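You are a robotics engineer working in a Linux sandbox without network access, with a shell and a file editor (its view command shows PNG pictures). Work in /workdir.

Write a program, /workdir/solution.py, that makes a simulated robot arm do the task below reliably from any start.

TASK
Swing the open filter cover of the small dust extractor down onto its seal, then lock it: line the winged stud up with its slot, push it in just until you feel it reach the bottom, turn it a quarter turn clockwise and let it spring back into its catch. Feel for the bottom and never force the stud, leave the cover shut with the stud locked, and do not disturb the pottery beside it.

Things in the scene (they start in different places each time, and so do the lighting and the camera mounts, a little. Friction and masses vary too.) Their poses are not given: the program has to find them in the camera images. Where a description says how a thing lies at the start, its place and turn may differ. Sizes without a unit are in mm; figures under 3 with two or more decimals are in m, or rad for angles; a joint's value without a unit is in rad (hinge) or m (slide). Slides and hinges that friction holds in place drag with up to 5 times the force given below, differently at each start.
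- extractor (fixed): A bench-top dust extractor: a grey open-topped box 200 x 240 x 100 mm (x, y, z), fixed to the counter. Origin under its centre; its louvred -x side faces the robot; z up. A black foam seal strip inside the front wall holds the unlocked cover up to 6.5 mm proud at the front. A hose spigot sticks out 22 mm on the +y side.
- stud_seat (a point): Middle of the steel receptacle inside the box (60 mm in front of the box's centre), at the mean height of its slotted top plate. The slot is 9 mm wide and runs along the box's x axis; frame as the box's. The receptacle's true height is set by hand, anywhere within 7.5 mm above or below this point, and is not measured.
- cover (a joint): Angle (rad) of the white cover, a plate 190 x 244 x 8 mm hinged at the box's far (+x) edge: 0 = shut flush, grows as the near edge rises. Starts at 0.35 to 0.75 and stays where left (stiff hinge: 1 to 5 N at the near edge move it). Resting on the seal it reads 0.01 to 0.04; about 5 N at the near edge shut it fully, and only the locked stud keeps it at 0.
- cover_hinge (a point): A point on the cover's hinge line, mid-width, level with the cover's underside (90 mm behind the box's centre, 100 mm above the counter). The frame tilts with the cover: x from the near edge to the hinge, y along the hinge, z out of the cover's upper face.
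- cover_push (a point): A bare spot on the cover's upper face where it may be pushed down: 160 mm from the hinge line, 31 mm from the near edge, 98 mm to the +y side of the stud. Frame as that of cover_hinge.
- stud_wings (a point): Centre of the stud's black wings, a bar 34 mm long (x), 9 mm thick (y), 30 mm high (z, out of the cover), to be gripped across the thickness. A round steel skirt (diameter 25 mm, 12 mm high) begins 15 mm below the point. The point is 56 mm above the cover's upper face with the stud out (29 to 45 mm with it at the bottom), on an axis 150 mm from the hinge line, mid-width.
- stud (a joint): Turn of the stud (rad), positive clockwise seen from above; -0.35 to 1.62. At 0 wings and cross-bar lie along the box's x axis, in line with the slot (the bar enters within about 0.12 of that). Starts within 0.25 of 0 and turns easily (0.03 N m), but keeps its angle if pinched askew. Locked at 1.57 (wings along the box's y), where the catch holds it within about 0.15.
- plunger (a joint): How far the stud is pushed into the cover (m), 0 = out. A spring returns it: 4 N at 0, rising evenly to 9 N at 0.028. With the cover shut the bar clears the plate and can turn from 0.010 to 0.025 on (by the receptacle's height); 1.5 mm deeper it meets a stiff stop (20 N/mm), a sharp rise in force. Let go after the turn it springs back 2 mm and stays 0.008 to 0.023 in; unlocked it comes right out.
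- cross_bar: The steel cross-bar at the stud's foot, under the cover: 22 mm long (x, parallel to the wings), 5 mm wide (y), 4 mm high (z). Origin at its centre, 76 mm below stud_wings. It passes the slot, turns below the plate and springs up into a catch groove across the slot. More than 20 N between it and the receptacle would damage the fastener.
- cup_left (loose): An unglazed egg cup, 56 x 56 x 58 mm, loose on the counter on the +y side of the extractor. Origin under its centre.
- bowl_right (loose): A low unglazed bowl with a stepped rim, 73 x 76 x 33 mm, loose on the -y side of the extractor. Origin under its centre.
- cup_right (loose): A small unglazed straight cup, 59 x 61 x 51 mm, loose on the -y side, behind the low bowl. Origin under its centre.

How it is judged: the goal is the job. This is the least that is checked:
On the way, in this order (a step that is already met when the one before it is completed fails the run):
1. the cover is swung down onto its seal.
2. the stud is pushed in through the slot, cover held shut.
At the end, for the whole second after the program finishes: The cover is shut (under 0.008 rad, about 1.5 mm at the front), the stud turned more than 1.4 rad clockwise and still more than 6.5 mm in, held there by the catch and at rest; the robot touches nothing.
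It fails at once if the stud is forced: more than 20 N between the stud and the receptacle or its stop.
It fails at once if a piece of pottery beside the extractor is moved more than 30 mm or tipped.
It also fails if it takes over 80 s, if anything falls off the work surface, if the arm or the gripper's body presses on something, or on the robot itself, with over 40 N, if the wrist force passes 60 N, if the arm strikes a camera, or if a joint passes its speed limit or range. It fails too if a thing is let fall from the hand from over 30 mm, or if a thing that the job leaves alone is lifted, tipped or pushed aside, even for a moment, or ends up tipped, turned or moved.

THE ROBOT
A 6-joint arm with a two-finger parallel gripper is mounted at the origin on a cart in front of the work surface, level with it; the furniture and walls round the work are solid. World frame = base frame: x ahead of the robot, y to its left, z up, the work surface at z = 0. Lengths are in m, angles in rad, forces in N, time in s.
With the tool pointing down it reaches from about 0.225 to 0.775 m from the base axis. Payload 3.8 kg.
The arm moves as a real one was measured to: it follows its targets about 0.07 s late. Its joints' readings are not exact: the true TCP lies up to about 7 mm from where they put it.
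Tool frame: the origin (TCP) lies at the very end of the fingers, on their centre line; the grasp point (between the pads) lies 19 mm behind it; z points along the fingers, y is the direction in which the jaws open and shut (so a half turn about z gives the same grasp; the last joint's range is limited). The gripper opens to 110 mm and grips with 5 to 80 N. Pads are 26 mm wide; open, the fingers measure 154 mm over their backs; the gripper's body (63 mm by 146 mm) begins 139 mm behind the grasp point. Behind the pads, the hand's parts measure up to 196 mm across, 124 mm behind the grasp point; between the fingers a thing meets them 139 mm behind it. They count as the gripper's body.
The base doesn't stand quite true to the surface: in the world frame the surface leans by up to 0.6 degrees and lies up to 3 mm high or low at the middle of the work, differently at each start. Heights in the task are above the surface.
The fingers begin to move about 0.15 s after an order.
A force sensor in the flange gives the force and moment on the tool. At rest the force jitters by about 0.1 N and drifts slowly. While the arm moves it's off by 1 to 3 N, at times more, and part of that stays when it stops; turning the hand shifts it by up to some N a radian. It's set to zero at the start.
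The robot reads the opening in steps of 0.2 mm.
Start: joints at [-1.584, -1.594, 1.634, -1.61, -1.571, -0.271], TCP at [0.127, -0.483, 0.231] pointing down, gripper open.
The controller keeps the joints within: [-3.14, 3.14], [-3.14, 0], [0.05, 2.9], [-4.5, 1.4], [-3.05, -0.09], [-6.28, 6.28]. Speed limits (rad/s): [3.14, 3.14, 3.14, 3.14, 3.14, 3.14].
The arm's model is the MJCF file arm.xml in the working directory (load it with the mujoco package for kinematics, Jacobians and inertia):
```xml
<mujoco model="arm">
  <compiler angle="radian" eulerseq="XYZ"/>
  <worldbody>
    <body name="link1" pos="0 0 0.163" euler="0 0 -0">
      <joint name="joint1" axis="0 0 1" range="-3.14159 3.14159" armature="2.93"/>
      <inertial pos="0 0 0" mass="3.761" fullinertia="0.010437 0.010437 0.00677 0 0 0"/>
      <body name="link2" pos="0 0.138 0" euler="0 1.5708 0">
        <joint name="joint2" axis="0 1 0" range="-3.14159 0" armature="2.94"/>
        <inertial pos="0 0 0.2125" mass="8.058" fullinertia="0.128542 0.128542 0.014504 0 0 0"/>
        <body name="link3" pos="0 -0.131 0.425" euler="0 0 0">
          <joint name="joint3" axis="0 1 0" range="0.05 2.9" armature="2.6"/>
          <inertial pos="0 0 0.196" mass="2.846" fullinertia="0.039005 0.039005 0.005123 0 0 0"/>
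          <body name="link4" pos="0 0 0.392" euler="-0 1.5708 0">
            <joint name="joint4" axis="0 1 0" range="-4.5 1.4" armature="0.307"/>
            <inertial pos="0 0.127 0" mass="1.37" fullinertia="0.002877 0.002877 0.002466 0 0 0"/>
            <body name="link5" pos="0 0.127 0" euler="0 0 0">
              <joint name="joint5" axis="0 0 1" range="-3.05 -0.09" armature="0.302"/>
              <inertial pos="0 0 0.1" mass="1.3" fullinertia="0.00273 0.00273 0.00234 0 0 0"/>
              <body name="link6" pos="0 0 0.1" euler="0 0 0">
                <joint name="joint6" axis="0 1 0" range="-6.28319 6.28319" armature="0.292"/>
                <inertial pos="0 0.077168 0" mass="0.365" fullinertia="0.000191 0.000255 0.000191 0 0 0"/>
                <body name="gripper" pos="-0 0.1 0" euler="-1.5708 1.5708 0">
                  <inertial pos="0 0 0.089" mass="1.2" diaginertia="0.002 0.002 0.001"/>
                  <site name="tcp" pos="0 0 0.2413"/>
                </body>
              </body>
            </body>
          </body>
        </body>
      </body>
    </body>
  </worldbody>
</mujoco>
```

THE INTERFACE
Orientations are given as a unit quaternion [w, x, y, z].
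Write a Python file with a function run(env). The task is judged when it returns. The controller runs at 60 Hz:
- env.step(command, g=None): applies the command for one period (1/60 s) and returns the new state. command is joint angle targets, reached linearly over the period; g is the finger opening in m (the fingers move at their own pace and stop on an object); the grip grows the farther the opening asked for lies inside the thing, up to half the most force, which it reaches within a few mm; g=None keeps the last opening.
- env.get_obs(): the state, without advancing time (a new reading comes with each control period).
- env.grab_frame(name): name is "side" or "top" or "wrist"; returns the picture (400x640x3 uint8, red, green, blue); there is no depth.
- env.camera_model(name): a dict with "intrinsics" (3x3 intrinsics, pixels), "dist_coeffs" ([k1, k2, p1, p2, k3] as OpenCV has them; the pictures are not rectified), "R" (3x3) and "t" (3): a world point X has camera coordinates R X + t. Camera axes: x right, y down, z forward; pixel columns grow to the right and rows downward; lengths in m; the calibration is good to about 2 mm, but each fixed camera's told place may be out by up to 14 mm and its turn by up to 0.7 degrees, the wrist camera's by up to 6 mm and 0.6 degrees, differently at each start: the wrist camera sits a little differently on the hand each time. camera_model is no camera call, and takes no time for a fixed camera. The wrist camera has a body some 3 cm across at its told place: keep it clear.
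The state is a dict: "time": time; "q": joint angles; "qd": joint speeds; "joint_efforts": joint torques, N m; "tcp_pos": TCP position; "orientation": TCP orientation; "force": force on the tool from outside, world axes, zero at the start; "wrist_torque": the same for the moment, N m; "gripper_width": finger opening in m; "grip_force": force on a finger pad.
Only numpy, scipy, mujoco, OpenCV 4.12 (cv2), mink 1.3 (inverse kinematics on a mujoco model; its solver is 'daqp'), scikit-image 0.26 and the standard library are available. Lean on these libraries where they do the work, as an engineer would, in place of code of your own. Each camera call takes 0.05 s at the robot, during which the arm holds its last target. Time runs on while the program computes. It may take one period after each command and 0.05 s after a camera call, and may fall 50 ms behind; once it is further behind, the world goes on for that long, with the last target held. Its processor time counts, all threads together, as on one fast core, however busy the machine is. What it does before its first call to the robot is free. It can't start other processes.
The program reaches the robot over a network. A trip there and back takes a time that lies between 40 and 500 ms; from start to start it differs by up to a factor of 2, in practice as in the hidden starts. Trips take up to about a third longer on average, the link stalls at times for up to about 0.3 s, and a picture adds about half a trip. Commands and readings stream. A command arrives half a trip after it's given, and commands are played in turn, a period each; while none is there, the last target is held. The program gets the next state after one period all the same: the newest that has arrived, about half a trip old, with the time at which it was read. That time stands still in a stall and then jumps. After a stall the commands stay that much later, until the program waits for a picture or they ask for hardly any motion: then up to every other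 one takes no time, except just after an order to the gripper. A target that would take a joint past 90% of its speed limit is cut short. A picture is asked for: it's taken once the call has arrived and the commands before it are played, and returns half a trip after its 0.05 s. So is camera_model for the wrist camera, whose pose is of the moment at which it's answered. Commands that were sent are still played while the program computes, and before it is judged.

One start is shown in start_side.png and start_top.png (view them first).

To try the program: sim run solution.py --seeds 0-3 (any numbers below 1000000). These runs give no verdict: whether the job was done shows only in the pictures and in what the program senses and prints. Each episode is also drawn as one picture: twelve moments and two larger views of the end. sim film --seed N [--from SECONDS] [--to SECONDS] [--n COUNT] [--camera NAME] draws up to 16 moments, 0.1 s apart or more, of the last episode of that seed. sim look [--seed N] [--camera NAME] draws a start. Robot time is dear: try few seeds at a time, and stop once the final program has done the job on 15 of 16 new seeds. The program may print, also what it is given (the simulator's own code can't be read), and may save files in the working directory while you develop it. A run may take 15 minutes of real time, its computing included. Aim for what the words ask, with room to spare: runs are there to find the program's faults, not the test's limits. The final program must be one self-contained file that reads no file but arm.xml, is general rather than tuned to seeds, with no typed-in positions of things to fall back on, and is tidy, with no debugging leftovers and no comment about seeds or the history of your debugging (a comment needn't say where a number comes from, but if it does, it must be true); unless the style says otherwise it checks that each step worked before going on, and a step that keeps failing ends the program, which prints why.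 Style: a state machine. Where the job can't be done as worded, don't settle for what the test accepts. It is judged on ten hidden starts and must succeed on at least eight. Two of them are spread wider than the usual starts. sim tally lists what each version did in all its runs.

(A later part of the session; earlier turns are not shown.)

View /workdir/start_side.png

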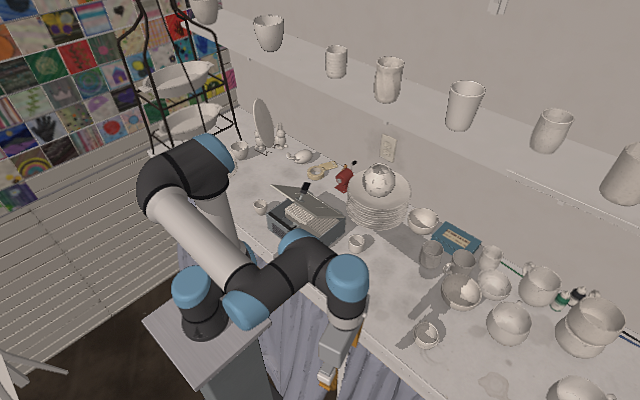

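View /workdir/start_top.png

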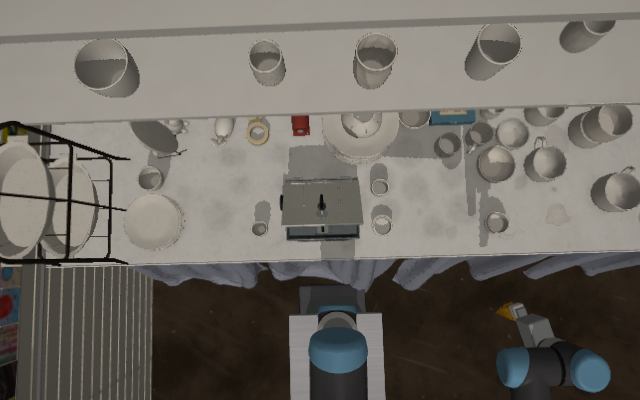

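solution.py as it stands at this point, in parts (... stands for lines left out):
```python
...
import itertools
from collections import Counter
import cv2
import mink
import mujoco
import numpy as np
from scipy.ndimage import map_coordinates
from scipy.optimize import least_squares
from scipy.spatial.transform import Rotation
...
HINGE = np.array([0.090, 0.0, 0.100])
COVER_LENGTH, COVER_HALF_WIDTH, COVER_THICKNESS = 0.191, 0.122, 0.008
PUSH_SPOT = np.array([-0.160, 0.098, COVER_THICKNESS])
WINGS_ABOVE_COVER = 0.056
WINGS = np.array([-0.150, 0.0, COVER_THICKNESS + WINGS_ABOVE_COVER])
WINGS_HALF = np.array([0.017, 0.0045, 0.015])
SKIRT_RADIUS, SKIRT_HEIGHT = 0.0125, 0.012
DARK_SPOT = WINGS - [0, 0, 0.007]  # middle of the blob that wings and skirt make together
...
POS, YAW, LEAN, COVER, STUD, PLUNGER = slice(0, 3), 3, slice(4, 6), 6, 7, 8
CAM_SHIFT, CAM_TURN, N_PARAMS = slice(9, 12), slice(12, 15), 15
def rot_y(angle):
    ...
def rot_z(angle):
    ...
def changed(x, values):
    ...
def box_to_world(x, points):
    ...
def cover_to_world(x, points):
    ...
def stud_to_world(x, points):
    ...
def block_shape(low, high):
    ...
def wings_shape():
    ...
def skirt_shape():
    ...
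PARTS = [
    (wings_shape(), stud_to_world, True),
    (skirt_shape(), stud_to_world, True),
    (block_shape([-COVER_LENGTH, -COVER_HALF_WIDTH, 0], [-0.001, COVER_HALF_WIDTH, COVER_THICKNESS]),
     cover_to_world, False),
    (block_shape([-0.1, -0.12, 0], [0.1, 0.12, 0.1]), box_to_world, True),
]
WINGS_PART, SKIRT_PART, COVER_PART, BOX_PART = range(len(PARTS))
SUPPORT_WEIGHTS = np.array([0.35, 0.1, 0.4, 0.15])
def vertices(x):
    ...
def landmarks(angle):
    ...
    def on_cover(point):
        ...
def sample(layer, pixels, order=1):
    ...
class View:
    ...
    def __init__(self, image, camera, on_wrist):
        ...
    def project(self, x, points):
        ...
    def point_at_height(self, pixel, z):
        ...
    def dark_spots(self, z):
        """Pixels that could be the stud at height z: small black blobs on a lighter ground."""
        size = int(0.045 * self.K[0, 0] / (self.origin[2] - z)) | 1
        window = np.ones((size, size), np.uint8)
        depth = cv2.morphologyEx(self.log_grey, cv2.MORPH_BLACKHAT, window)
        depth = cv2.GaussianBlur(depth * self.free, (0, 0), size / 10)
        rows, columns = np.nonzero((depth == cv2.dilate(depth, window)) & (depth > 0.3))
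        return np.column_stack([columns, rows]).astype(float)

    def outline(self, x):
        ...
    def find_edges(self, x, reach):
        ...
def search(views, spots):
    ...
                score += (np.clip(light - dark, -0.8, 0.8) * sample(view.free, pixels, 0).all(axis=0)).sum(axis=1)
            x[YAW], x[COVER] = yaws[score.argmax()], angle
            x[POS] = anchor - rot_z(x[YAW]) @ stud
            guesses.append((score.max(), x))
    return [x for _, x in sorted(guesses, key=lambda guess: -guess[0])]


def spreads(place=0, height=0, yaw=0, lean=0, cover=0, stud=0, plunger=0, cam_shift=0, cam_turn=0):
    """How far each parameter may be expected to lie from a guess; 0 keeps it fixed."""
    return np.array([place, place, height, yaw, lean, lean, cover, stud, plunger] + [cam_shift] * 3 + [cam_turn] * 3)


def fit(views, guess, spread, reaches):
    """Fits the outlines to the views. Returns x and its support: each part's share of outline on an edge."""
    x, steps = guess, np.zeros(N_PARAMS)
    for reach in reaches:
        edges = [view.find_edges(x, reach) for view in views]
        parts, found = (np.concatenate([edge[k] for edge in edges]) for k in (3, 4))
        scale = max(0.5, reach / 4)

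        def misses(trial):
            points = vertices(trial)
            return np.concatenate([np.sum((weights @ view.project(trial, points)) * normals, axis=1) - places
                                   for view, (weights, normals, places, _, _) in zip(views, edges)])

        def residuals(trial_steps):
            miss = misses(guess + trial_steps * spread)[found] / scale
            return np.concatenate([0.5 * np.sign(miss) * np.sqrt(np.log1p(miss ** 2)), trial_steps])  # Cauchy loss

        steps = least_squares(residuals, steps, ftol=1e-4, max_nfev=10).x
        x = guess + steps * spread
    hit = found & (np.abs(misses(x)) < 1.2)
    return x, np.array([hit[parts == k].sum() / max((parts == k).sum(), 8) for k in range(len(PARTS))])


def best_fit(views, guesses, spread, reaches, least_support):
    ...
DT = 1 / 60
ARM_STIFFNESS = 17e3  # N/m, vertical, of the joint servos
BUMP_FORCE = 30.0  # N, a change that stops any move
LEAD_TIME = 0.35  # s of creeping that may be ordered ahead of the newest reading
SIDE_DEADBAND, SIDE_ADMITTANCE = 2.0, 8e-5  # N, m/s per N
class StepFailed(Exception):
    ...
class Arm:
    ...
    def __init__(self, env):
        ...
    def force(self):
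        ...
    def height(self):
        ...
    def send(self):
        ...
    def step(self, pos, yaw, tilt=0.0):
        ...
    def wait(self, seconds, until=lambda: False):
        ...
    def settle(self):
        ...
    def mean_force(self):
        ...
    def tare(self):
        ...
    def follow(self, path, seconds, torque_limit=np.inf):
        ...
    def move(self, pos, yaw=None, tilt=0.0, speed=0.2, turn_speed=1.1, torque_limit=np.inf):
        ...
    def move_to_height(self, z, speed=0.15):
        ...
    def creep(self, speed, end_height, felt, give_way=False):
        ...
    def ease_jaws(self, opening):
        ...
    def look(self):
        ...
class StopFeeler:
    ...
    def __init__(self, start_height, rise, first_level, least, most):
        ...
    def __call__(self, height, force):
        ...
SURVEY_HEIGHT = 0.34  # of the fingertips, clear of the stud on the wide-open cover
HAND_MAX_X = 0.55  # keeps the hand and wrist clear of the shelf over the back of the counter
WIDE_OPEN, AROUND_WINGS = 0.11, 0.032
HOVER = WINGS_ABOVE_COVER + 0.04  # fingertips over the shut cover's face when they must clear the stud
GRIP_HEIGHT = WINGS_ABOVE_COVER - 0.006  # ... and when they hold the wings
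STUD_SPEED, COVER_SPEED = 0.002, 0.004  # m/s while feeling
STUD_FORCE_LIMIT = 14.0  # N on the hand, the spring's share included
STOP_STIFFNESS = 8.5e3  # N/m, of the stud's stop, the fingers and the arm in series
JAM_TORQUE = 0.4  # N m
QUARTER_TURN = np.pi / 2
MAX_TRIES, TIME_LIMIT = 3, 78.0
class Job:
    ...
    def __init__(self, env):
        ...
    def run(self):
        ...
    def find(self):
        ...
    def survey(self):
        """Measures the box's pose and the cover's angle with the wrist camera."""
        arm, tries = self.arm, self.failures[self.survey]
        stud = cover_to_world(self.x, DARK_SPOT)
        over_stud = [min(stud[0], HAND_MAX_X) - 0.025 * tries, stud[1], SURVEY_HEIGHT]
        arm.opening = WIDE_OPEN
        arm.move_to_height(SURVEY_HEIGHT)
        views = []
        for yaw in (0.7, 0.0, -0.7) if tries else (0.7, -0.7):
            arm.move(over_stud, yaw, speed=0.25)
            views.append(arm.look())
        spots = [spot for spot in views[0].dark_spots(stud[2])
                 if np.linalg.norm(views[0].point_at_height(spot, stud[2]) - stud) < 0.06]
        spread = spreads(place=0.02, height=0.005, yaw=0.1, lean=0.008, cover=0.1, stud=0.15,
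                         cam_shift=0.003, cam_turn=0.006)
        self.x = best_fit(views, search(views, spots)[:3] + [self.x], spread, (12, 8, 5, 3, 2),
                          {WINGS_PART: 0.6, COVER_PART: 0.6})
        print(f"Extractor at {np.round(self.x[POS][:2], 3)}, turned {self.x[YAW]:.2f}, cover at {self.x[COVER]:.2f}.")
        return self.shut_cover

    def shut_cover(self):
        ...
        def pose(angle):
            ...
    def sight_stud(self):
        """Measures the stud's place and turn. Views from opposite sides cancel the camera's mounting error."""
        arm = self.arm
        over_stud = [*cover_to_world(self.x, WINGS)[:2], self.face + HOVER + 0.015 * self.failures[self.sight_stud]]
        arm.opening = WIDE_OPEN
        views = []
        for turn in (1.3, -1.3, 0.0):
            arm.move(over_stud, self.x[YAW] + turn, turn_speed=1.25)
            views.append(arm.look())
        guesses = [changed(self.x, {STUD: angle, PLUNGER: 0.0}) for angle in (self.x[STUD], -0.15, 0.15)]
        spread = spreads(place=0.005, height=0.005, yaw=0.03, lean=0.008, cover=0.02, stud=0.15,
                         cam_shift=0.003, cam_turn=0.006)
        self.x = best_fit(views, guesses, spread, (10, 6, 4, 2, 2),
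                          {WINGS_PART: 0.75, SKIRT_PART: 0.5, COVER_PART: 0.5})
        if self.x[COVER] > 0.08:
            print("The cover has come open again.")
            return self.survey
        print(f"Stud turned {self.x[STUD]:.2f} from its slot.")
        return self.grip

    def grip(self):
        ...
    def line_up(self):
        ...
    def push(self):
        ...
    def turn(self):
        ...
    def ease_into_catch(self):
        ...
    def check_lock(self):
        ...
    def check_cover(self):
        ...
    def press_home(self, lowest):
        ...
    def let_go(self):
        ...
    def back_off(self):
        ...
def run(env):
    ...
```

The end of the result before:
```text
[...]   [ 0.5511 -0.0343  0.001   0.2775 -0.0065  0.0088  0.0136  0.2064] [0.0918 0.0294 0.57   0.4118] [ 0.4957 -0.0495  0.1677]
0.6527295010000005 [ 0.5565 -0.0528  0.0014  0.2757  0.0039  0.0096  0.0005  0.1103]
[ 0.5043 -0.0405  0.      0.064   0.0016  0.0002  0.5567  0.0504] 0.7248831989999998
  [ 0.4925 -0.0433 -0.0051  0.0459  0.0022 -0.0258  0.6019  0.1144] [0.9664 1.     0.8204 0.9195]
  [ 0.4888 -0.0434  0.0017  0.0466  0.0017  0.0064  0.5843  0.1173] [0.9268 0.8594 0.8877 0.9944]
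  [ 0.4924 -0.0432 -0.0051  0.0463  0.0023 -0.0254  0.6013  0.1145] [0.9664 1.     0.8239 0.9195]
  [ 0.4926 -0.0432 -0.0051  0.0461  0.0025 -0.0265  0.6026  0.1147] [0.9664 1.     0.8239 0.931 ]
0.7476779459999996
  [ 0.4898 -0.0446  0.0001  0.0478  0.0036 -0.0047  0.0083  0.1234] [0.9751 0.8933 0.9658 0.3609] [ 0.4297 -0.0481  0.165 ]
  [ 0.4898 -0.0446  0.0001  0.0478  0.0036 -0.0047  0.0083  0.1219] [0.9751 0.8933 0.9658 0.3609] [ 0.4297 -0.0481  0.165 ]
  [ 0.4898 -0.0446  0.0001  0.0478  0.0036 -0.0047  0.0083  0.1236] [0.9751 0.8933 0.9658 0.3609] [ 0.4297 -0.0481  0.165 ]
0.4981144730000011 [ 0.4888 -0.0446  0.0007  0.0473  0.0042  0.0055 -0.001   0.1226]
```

```bash
cd /workdir; python - <<'E'
s=open('solution.py').read()
s=s.replace('''"""Pixels that could be the stud at height z: small black blobs on a lighter ground."""''','''"""Pixels that could be the stud at height z: small black blobs on a lighter ground, clearest first."""''')
s=s.replace("return np.column_stack([columns, rows]).astype(float)\n","""return np.column_stack([columns, rows])[np.argsort(-depth[rows, columns])].astype(float)

    def dark_spots_near(self, point, radius):
        return [spot for spot in self.dark_spots(point[2])
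                if np.linalg.norm(self.point_at_height(spot, point[2]) - point) < radius]
""")
s=s.replace('''def spreads(''','''def recentred(views, x):
    """x with the box shifted so that the stud lies on the clearest dark spot near it."""
    stud = cover_to_world(x, DARK_SPOT)
    seen = [view.point_at_height(spot, stud[2]) for view in views for spot in view.dark_spots_near(stud, 0.05)[:1]]
    x = x.copy()
    if seen:
        x[POS] += np.median(seen, axis=0) - stud
    return x


def spreads(''')
s=s.replace('''def fit(views, guess, spread, reaches):''','''def fit(views, guess, spread, reaches):''')
s=s.replace('''    x, steps = guess, np.zeros(N_PARAMS)
    for reach in reaches:
        edges''','''    x, steps = guess, np.zeros(N_PARAMS)
    for reach in reaches:
        edges''')
s=s.replace('''        spots = [spot for spot in views[0].dark_spots(stud[2])
                 if np.linalg.norm(views[0].point_at_height(spot, stud[2]) - stud) < 0.06]
''','''        guesses = [recentred(views, self.x)] + search(views, views[0].dark_spots_near(stud, 0.06))[:3]
''')
s=s.replace('''search(views, spots)[:3] + [self.x], spread, (12, 8, 5, 3, 2),
                          {WINGS''','''guesses, spread, (14, 10, 8, 5, 3, 2), {WINGS''')
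s=s.replace('''        guesses = [changed(self.x, {STUD: angle, PLUNGER: 0.0}) for angle in (self.x[STUD], -0.15, 0.15)]
''','''        centred = recentred(views[:2], self.x)
        guesses = [self.x] + [changed(centred, {STUD: angle}) for angle in (-0.15, 0.15)]
''')
open('solution.py','w').write(s)
E
cat > t7.py <<'E'
from solution import *
import pickle,glob,time
np.set_printoptions(precision=4,suppress=True,linewidth=180)
rng=np.random.default_rng(0)
for f in sorted(glob.glob('data/r_*')):
    D=pickle.load(open(f,'rb'));V=[View(fr[1],c,fr[0]=='wrist') for fr,c in zip(D['frames'],D['cams'])]
    xo=D['notes']['open'];xs=D['notes']['shut'];views=V[1:3];print(f)
    for k in range(4):
        x0=xo+rng.uniform(-1,1,15)*spreads(.025,.005,.04,0,.08,.2);x0[9:]=0;x0[4:6]=0
        stud=cover_to_world(x0,DARK_SPOT)
        R=[fit(views,g,spreads(.02,.005,.1,.008,.1,.15,0,.003,.006),(14,10,8,5,3,2)) for g in [recentred(views,x0)]+search(views,views[0].dark_spots_near(stud,.06))[:3]]
        sc=np.array([r[1]@SUPPORT_WEIGHTS for r in R]);print(' open',sc,(R[sc.argmax()][0]-xo)[:8])
    views=V[3:6]
    for k in range(4):
        x0=changed(xo,{COVER:.01})+rng.uniform(-1,1,15)*spreads(.012,.004,.03,0,0,.2)
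        c=recentred(views[:2],x0)
        R=[fit(views,g,spreads(.005,.005,.03,.008,.02,.15,0,.003,.006),(10,6,4,2,2)) for g in [x0]+[changed(c,{STUD:a}) for a in(-.15,.15)]]
        sc=np.array([r[1]@SUPPORT_WEIGHTS for r in R]);y=R[sc.argmax()][0];print(' shut',sc,cover_to_world(y,WINGS)-cover_to_world(xs,WINGS),(y-xs)[[3,6,7]])
E
OMP_NUM_THREADS=1 python t7.py
```

```text
data/r_03961.pkl
 open [0.882  0.8883 0.8813 0.8847] [ 0.      0.      0.     -0.      0.0002  0.0002 -0.0006 -0.0006]
 open [0.8906 0.8883 0.8813 0.8847] [ 0.     -0.      0.001  -0.0003 -0.      0.0005 -0.0013  0.    ]
 open [0.8802 0.8883 0.8813 0.8847] [ 0.      0.      0.     -0.      0.0002  0.0002 -0.0006 -0.0006]
 open [0.8917 0.8883 0.8813 0.8847] [ 0.     -0.      0.0013 -0.0005  0.      0.0006 -0.0013  0.0015]
 shut [0.8479 0.8481 0.8482] [ 0.     -0.     -0.0009] [ 0.0002 -0.0002  0.0008]
 shut [0.8532 0.8537 0.8547] [0.     0.     0.0011] [ 0.0025 -0.0013  0.002 ]
 shut [0.3746 0.8512 0.8544] [ 0.      0.     -0.0009] [ 0.0005 -0.0008  0.0002]
 shut [0.8751 0.8684 0.8715] [-0.     -0.      0.0001] [-0.0031  0.0023 -0.0037]
data/r_05363.pkl
 open [0.5692 0.9151 0.9086 0.9621] [ 0.0022  0.     -0.0052 -0.0002 -0.0011 -0.0146  0.0047  0.0005]
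 open [0.9151 0.9151 0.9086 0.9621] [ 0.0022  0.     -0.0052 -0.0002 -0.0011 -0.0146  0.0047  0.0005]
 open [0.8298 0.9151 0.9086 0.9621] [ 0.0022  0.     -0.0052 -0.0002 -0.0011 -0.0146  0.0047  0.0005]
 open [0.5654 0.9151 0.9086 0.9621] [ 0.0022  0.     -0.0052 -0.0002 -0.0011 -0.0146  0.0047  0.0005]
 shut [0.8875 0.8657 0.8667] [0.     0.     0.0007] [0.0001 0.0009 0.0026]
 shut [0.4088 0.8833 0.881 ] [-0.     -0.      0.0005] [ 0.0011 -0.0007 -0.0004]
 shut [0.8811 0.8801 0.8801] [-0.     0.    -0.001] [ 0.0002 -0.0006 -0.0001]
 shut [0.8822 0.8814 0.8753] [-0.      0.     -0.0007] [ 0.0005 -0.0003 -0.    ]
data/r_05504.pkl
 open [0.8491 0.2804 0.8464 0.858 ] [-0.0024  0.0016  0.0019 -0.0015 -0.0024 -0.0053  0.0019  0.0328]
 open [0.9376 0.2804 0.8464 0.858 ] [ 0.0023  0.0029  0.0014  0.0034 -0.0031  0.0035 -0.0475  0.0378]
 open [0.8524 0.2804 0.8464 0.858 ] [-0.0024  0.0016  0.0019 -0.0015 -0.0024 -0.0053  0.0019  0.0328]
 open [0.9418 0.2804 0.8464 0.858 ] [ 0.0019  0.0027  0.0036  0.0034 -0.0051  0.0081 -0.0528  0.0378]
 shut [0.897  0.9002 0.9002] [-0.0003  0.0006 -0.0001] [0.0002 0.0077 0.0077]
 shut [0.3406 0.9002 0.8998] [-0.0003  0.0006  0.0004] [-0.0012  0.0075  0.0076]
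 shut [0.5388 0.9002 0.9008] [-0.0003  0.0006  0.0009] [-0.0016  0.0074  0.0084]
 shut [0.4573 0.9002 0.9002] [-0.0003  0.0006  0.0011] [-0.0006  0.0074  0.0076]
data/r_05978.pkl
 open [0.908  0.9029 0.8977 0.9043] [ 0.0037  0.0002 -0.0064 -0.0008  0.0006 -0.0329  0.0185 -0.004 ]
 open [0.9043 0.9029 0.8977 0.9043] [ 0.0036  0.0002 -0.0068 -0.0005  0.0005 -0.032   0.0172 -0.0018]
 open [0.9146 0.9029 0.8977 0.9043] [-0.0001  0.      0.001   0.0004  0.      0.0005 -0.0005 -0.0014]
 open [0.9157 0.9029 0.8977 0.9043] [-0.0001 -0.      0.0014  0.0004 -0.0002  0.0011 -0.0017  0.0035]
 shut [0.8579 0.86   0.86  ] [-0.      0.      0.0005] [-0.001  -0.001  -0.0015]
 shut [0.8611 0.8611 0.86  ] [-0.      0.     -0.0005] [-0.0007 -0.0007  0.0008]
 shut [0.4148 0.859  0.86  ] [-0.      0.      0.0003] [-0.0004 -0.0009  0.0001]
 shut [0.8559 0.86   0.86  ] [-0.      0.     -0.0009] [-0.0001 -0.0007 -0.0014]
```

```bash
cd /workdir; sed -i 's/height=0.005, yaw=0.1, lean=0.008/height=0.005, yaw=0.1, lean=0.004/' solution.py; cat solution.py log.py > dev.py; sim run dev.py --seeds 5-8
```

```text
seed 5: ran (51.38 s, 2.15 s of it while the program computed)
  peaks (forces smoothed over 0.04 s; joint_speed as a share of its limit): {'wrist_N': 19.84, 'joint_speed': 0.85}
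  printed:
    Extractor at [0.517 0.146], turned -0.15, cover at 0.37.
    Cover shut, its face at z = 0.1138.
    Stud turned -0.05 from its slot.
    Bottom felt 20.9 mm in, with 5.6 N on the stop.
    The catch holds the stud after 3.7 mm of spring-back.
    Stud seen turned 1.57 and 16.2 mm in.
    Cover felt shut to within 0.0 mm.
    Done after 49.9 s: the cover is shut and the stud locked.
    data/s_04994.pkl find@0.0 survey@0.0 shut_cover@6.7 sight_stud@15.4 grip@21.0 line_up@24.4 push@25.1 turn@37.0 ease_into_catch@40.3 check_lock@44.1 check_cover@44.6
seed 6: ran (50.3 s, 1.97 s of it while the program computed)
  peaks (forces smoothed over 0.04 s; joint_speed as a share of its limit): {'wrist_N': 16.94, 'joint_speed': 0.87}
  printed:
    Extractor at [ 0.531 -0.017], turned -0.20, cover at 0.74.
    Cover shut, its face at z = 0.1154.
    Stud turned 0.06 from its slot.
    Bottom felt 17.8 mm in, with 5.3 N on the stop.
    The catch holds the stud after 3.7 mm of spring-back.
    Stud seen turned 1.57 and 13.8 mm in.
    Cover felt shut to within 0.0 mm.
    Done after 48.9 s: the cover is shut and the stud locked.
    data/s_01303.pkl find@0.0 survey@0.0 shut_cover@6.2 sight_stud@15.8 grip@21.6 line_up@24.8 push@25.6 turn@35.9 ease_into_catch@39.2 check_lock@42.9 check_cover@43.5
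seed 7: ran (56.73 s, 1.97 s of it while the program computed)
  peaks (forces smoothed over 0.04 s; joint_speed as a share of its limit): {'wrist_N': 25.72, 'joint_speed': 0.89}
  printed:
    Extractor at [0.479 0.013], turned -0.23, cover at 0.47.
    Cover shut, its face at z = 0.1140.
    Stud turned 0.18 from its slot.
    Bottom felt 27.0 mm in, with 6.9 N on the stop.
    The catch holds the stud after 3.7 mm of spring-back.
    Stud seen turned 1.56 and 24.3 mm in.
    Cover felt shut to within 0.0 mm.
    Done after 55.2 s: the cover is shut and the stud locked.
    data/s_01879.pkl find@0.0 survey@0.0 shut_cover@6.3 sight_stud@16.8 grip@22.7 line_up@26.2 push@27.0 turn@42.1 ease_into_catch@45.3 check_lock@49.2 check_cover@49.7
seed 8: ran (52.7 s, 2.1 s of it while the program computed)
  peaks (forces smoothed over 0.04 s; joint_speed as a share of its limit): {'wrist_N': 22.32, 'joint_speed': 0.84}
  printed:
    Extractor at [0.535 0.118], turned 0.15, cover at 0.68.
    Cover shut, its face at z = 0.1126.
    Stud turned -0.05 from its slot.
    Bottom felt 20.5 mm in, with 5.7 N on the stop.
    The catch holds the stud after 3.7 mm of spring-back.
    Stud seen turned 1.58 and 18.1 mm in.
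    Cover felt shut to within 0.0 mm.
    Done after 51.2 s: the cover is shut and the stud locked.
    data/s_03957.pkl find@0.0 survey@0.0 shut_cover@6.6 sight_stud@16.6 grip@22.5 line_up@25.8 push@26.6 turn@38.3 ease_into_catch@41.6 check_lock@45.4 check_cover@45.9
seed 5 drawn, picture: /workdir/pics/film_13_5.png
seed 6 drawn, picture: /workdir/pics/film_13_6.png
seed 7 drawn, picture: /workdir/pics/film_13_7.png
seed 8 drawn, picture: /workdir/pics/film_13_8.png
4 run
```

```bash
cd /workdir; cat > t8.py <<'E'
import pickle,glob,sys,numpy as np,os
from solution import *
np.set_printoptions(precision=2,suppress=True,linewidth=200)
fs=sorted(glob.glob('data/s_*'),key=os.path.getmtime)[-int(sys.argv[1]):]
for f in fs:
    D=pickle.load(open(f,'rb'));L=D['log'];M=D['notes']['marks']+[('end',len(L),0)]
    F=np.array([l[2]['force'] for l in L]);T=np.array([l[2]['wrist_torque'] for l in L]);qd=np.array([l[2]['qd'] for l in L]);P=np.array([l[2]['tcp_pos'] for l in L]);t=np.array([l[2]['time'] for l in L])
    m={a[0]:(a[1],b[1]) for a,b in zip(M,M[1:])}
    i=np.unravel_index(abs(qd).argmax(),qd.shape);s=f'{f[5:]} qd {abs(qd).max():.2f} j{i[1]+1}@{t[i[0]]:.1f} stall {np.diff(t)[m["push"][0]:m["push"][1]].max():.2f}' if 'push' in m else f
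    try:
        a,b=m['shut_cover'];k=a+P[a:b,2].argmin();j=a+np.argmax(P[a:b,2]<P[k,2]+.011);s+=f' hinge {F[j-5:j+5,2].mean()-F[b-5:b,2].mean():.1f} peak {F[a:b,2].max()-F[b-5:b,2].mean():.1f}'
        a,b=m['grip'];k=a+np.argmax([l[1]<.03 for l in L[a:b]]);f0=F[k-8:k].mean(0);t0=T[k-8:k].mean(0);s+=f' grip {F[b-3:b].mean(0)-f0}'
        a,b=m['push'];s+=f' push max {abs(F[a:b]-f0).max(0)}'
        a,b=m['turn'];s+=f' turn tz {abs(T[a:b,2]-t0[2]).max():.2f} fz {F[a+25:b,2].min()-f0[2]:.1f}..{F[a+25:b,2].max()-f0[2]:.1f}'
        a,b=m['ease_into_catch'];k=a+np.argmax([l[1]>0 for l in L[a:b]]);s+=f' held-free {F[k-4:k].mean(0)-F[b:b+10].mean(0)}'
    except KeyError: pass
    print(s)
    V=[View(fr[1],c,fr[0]=='wrist') for fr,c in zip(D['frames'],D['cams'])]
    print('    ',*[fit(V[n-k:n],x,sp*0,(2,))[1] for n,k,g,sp,re,x in D['notes']['fits'] if x is not None])
E
python t8.py 4
```

View /workdir/pics/film_13_8.png

```text
s_04994.pkl qd 2.67 j6@16.1 stall 0.02 hinge 4.7 peak 19.9 grip [ 0.12  0.48 -0.18] push max [ 2.77  1.51 12.18] turn tz 0.10 fz 6.8..8.8 held-free [ 2.06  2.32 -3.05]
     [0.86 0.12 0.98 1.  ] [0.88 0.77 0.99 0.8 ] [0.9  0.95 0.88 0.79] [0.95 1.   0.82 0.78]
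s_01303.pkl qd 2.75 j6@16.5 stall 0.03 hinge 1.3 peak 16.1 grip [0.11 0.28 0.08] push max [ 3.74  1.66 12.29] turn tz 0.17 fz 7.6..9.4 held-free [ 0.21  0.16 -3.01]
     [1.   0.75 1.   1.  ] [0.95 0.92 0.91 0.9 ] [0.78 0.93 0.98 0.39] [0.97 1.   0.92 0.05]
s_01879.pkl qd 2.80 j6@17.5 stall 0.03 hinge 6.2 peak 25.7 grip [ 0.34  0.95 -0.03] push max [ 2.32  2.38 15.41] turn tz 0.12 fz 7.9..10.4 held-free [ 3.01  1.55 -2.42]
     [0.85 0.12 1.   0.91] [0.92 0.83 0.98 0.81] [0.39 0.95 0.97 0.39] [0.95 1.   0.91 0.  ]
s_03957.pkl qd 2.63 j6@17.4 stall 0.05 hinge 4.6 peak 20.2 grip [ 0.12 -0.44 -0.27] push max [ 3.56  0.98 12.53] turn tz 0.19 fz 6.8..8.8 held-free [ 2.75  1.36 -2.96]
     [0.87 0.25 0.94 1.  ] [0.97 0.81 0.97 0.72] [0.8  0.97 0.85 0.84] [0.97 1.   0.74 0.95]
```

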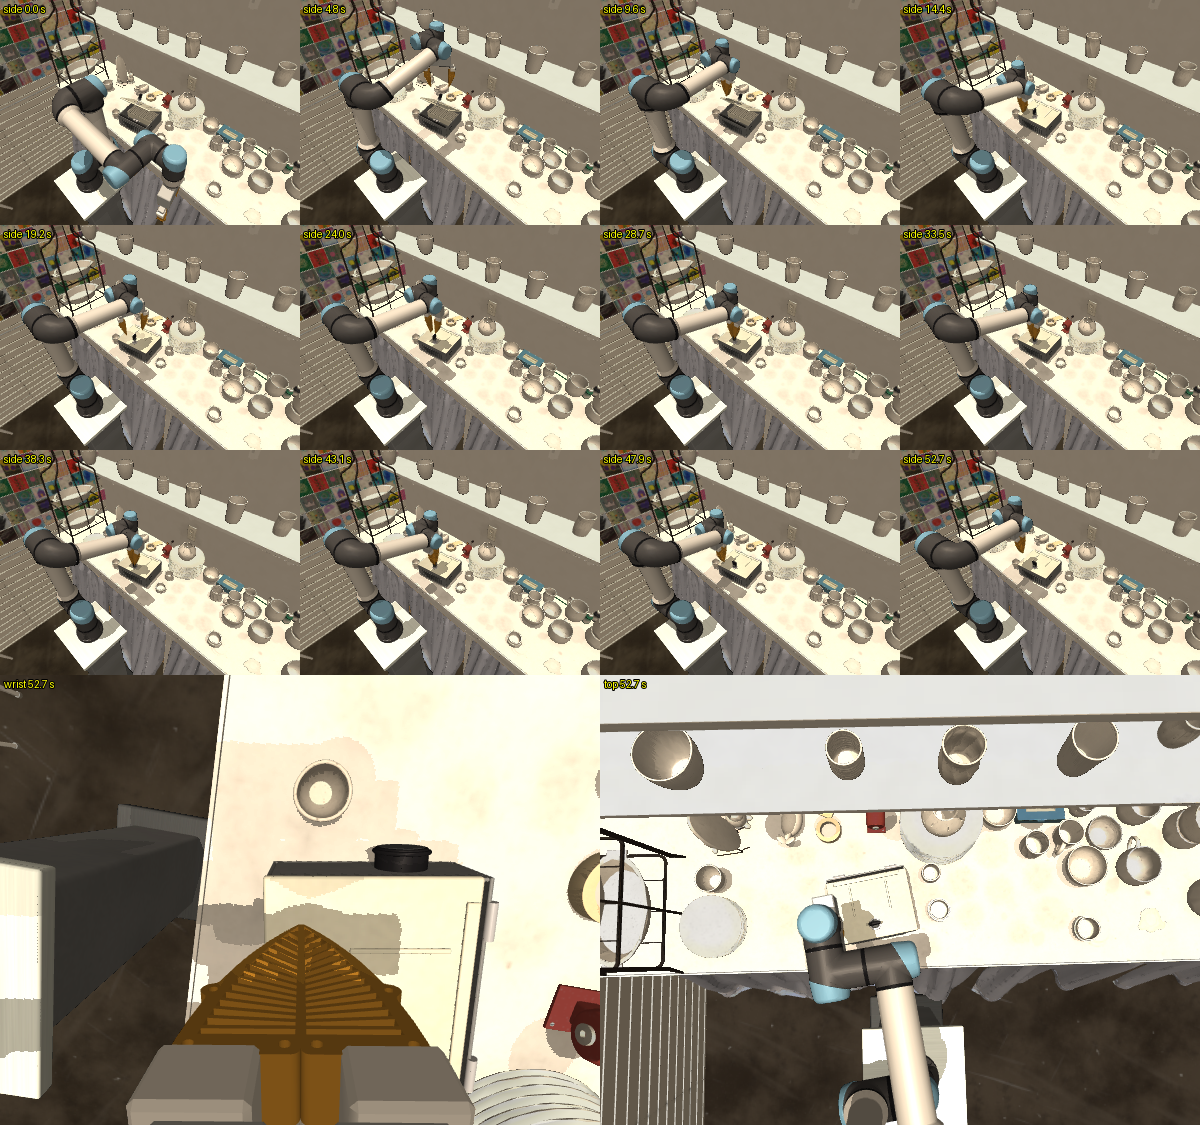

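```bash
cd /workdir; python - <<'E'
import pickle,numpy as np
from solution import *
np.set_printoptions(precision=2,suppress=True,linewidth=200)
D=pickle.load(open('data/s_01303.pkl','rb'));L=D['log'];M=D['notes']['marks']+[('end',len(L),0)]
F=np.array([l[2]['force'] for l in L]);P=np.array([l[2]['tcp_pos'] for l in L])*1e3
m={a[0]:(a[1],b[1]) for a,b in zip(M,M[1:])}
for n,k,g,sp,re,x in D['notes']['fits']:print(np.round(x[:9]*1e3))
def show(a,b,f0,n,lim=1e9):
    for i in range(a,b,n):
        if P[i,2]<lim: print(P[i:i+n].mean(0),F[i:i+n].mean(0)-f0)
a,b=m['shut_cover'];show(a,b,F[b-5:b].mean(0),5,124);print()
a,b=m['grip'];f0=F[b-45:b-35].mean(0);show(*m['push'],f0,14);print();show(*m['ease_into_catch'],f0,12,170);print()
a,b=m['check_cover'];show(a,b,F[b-5:b].mean(0),5,119)
E
```

```text
[ 527.  -22.    2. -177.   -0.    1.  781.   -5.    0.]
[ 531.  -17.    4. -199.   -4.   -3.  744.   60.    0.]
[ 529.  -17.    7. -195.   -0.    9.    5.    0.    0.]
[ 529.  -17.    7. -195.   -0.    9.   -3. 1568.   14.]
[488.45  94.91 123.59] [-0.27  0.21  1.49]
[488.46  94.93 123.27] [-0.32  0.39  1.55]
[488.43  94.93 122.93] [-0.24  0.31  1.64]
[488.42  94.93 122.57] [-0.26  0.08  1.67]
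[488.43  94.92 122.25] [-0.44  0.26  1.33]
[488.41  94.93 121.92] [-0.44  0.23  1.31]
[488.39  94.92 121.57] [-0.65  0.42  1.26]
[488.4   94.93 121.25] [-0.43  0.42  1.3 ]
[488.4   94.93 120.9 ] [-0.43  0.45  1.07]
[488.39  94.93 120.57] [-0.42  0.38  1.14]
[488.39  94.93 120.24] [-0.54  0.56  1.5 ]
[488.38  94.94 119.92] [-0.8   0.35  1.77]
[488.38  94.94 119.6 ] [-0.89  0.35  2.06]
[488.38  94.94 119.29] [-1.13  0.47  2.43]
[488.37  94.95 118.95] [-1.38  0.51  2.72]
[488.38  94.94 118.64] [-1.48  0.35  3.18]
[488.37  94.95 118.32] [-1.7   0.19  3.38]
[488.37  94.95 118.01] [-1.86  0.41  4.03]
[488.37  94.95 117.68] [-2.05  0.28  4.33]
[488.38  94.95 117.37] [-2.35  0.35  4.44]
[488.37  94.95 117.06] [-2.49  0.39  4.74]
[488.37  94.96 116.74] [-2.78  0.41  5.28]
[488.38  94.95 116.44] [-2.76  0.63  5.63]
[488.36  94.95 116.1 ] [-3.04  0.59  5.85]
[488.37  94.95 115.8 ] [-3.12  0.74  6.36]
[488.37  94.96 115.46] [-3.35  0.93  6.56]
[488.38  94.96 115.16] [-3.6   0.73  7.09]
[488.37  94.97 114.85] [-3.93  0.84  7.38]
[488.4   94.97 114.56] [-4.23  0.73  9.25]
[488.44  94.97 114.34] [-5.39  0.87 11.89]
[488.49  94.97 114.16] [-6.18  0.84 14.55]
[488.52  94.96 114.08] [-6.71  0.82 15.69]
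[488.4   94.97 114.47] [-4.73  0.76  9.32]
[488.31  94.97 115.89] [-0.15  0.89 -0.17]
[488.31  94.97 118.46] [ 0.17  0.8  -0.71]
[488.39  94.95 121.19] [-0.02  0.79 -0.68]
[488.42  94.95 122.89] [ 0.01  0.82 -0.45]
[488.37  94.96 123.46] [-0.03  0.91 -1.11]

[471.89  -5.78 165.35] [0.37 0.83 0.59]
[471.94  -5.8  165.19] [-0.4   1.01  3.24]
[471.95  -5.79 164.77] [-0.56  0.89  3.46]
[471.94  -5.79 164.3 ] [-0.64  0.91  3.5 ]
[471.95  -5.79 163.84] [-0.68  0.95  3.7 ]
[471.95  -5.8  163.38] [-0.74  0.94  3.87]
[471.94  -5.79 162.91] [-0.78  0.8   3.91]
[471.95  -5.8  162.45] [-0.85  0.73  4.14]
[471.95  -5.79 162.  ] [-0.79  0.86  4.21]
[471.95  -5.8  161.53] [-0.96  0.82  4.22]
[471.95  -5.8  161.06] [-1.03  0.81  4.32]
[471.95  -5.79 160.6 ] [-0.99  0.87  4.43]
[471.95  -5.8  160.14] [-0.97  0.95  4.42]
[471.95  -5.8  159.68] [-1.06  0.79  4.24]
[471.95  -5.8  159.22] [-1.2   0.69  4.27]
[471.95  -5.79 158.75] [-1.19  0.54  4.41]
[471.95  -5.81 158.29] [-1.31  0.72  4.53]
[471.96  -5.79 157.83] [-1.11  0.66  4.55]
[471.95  -5.8  157.37] [-1.28  0.75  4.83]
[471.95  -5.8  156.9 ] [-1.33  0.9   4.94]
[471.95  -5.8  156.44] [-1.46  0.75  5.12]
[471.96  -5.81 155.98] [-1.44  0.82  5.06]
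[471.95  -5.8  155.51] [-1.36  0.84  5.2 ]
[471.96  -5.8  155.05] [-1.56  0.95  5.42]
[471.96  -5.8  154.59] [-1.61  0.92  5.46]
[471.96  -5.8  154.13] [-1.88  0.94  5.46]
[471.96  -5.8  153.66] [-1.91  0.94  5.51]
[471.96  -5.8  153.2 ] [-2.01  1.01  5.52]
[471.96  -5.8  152.74] [-2.05  0.96  5.71]
[471.96  -5.81 152.28] [-2.01  1.05  5.89]
[471.97  -5.81 151.82] [-2.    1.06  5.91]
[471.96  -5.8  151.36] [-1.92  1.23  6.01]
[471.96  -5.8  150.89] [-1.94  1.16  6.01]
[471.96  -5.81 150.43] [-2.03  1.07  6.14]
[471.96  -5.8  149.96] [-1.97  1.03  6.39]
[471.97  -5.8  149.5 ] [-1.93  1.01  6.66]
[471.97  -5.81 149.05] [-1.81  1.03  6.73]
[471.96  -5.81 148.58] [-1.69  1.08  6.67]
[471.96  -5.81 148.12] [-1.65  1.18  6.89]
[472.    -5.82 147.76] [-2.68  1.37  9.38]
[472.08  -5.84 147.56] [-3.43  1.46 11.77]
[472.08  -5.84 147.55] [-3.51  1.45 11.95]
[472.09  -5.84 147.55] [-3.52  1.48 11.88]
[472.08  -5.84 147.6 ] [-3.3   1.37 11.18]
[472.04  -5.83 147.76] [-2.62  1.26  8.94]

[471.97  -5.88 147.77] [-9.6   1.36  8.52]
[471.97  -5.88 147.8 ] [-9.52  1.33  8.24]
[471.95  -5.87 148.04] [-9.06  1.    6.49]
[471.95  -5.87 148.4 ] [-8.96  1.04  6.24]
[471.95  -5.87 148.8 ] [-8.81  0.97  6.14]
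[471.95  -5.88 149.2 ] [-8.9   1.12  6.11]
[471.95  -5.87 149.6 ] [-8.99  1.14  5.86]
[471.94  -5.87 149.99] [-8.9   1.17  5.82]
[471.95  -5.88 150.39] [-8.78  1.22  5.46]
[471.94  -5.88 150.79] [-8.83  1.12  5.25]
[471.94  -5.88 151.18] [-8.71  1.06  5.25]
[471.88  -5.83 151.45] [-7.82  0.97  1.76]
[471.8   -5.79 151.51] [-6.71  0.93 -2.  ]
[471.79  -5.79 151.5 ] [-6.64  0.81 -1.96]
[471.81  -5.78 151.51] [-6.57  1.07 -1.73]
[471.87  -5.78 151.6 ] [-7.13  0.68 -0.41]
[471.87  -5.83 151.64] [-7.13  0.54 -0.42]
[471.64  -5.76 156.87] [-6.67  0.64 -1.53]
[471.84  -5.82 184.71] [-6.81  0.58 -0.46]

[480.71  92.27 118.75] [-0.02 -0.34  0.31]
[480.71  92.27 118.43] [-0.11 -0.27  0.37]
[480.72  92.28 118.1 ] [-0.12 -0.37  0.26]
[480.72  92.28 117.77] [-0.06 -0.38  0.35]
[480.71  92.28 117.43] [-0.04 -0.55  0.21]
[480.72  92.26 117.11] [-0.11 -0.59  0.31]
[480.73  92.27 116.77] [ 0.04 -0.48  0.19]
[480.7   92.29 116.43] [-0.07 -0.52 -0.  ]
[480.73  92.28 116.11] [-0.16 -0.43  1.03]
[480.74  92.29 115.84] [-0.44 -0.53  1.54]
[480.75  92.28 115.52] [-0.6  -0.31  2.03]
[480.75  92.29 115.21] [-0.69 -0.18  2.42]
[480.77  92.28 114.93] [-1.17 -0.24  4.02]
[480.82  92.28 114.7 ] [-1.93 -0.33  6.56]
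[480.88  92.28 114.5 ] [-2.72 -0.32  9.01]
[480.94  92.28 114.32] [-3.54 -0.16 11.58]
[480.96  92.27 114.12] [-4.46 -0.2  14.07]
[480.95  92.27 114.18] [-4.27 -0.34 13.07]
[480.78  92.28 114.92] [-1.39 -0.14  3.8 ]
[480.67  92.29 116.79] [-0.31  0.05  0.22]
[480.71  92.29 119.51] [-0.34 -0.17  0.37]
```

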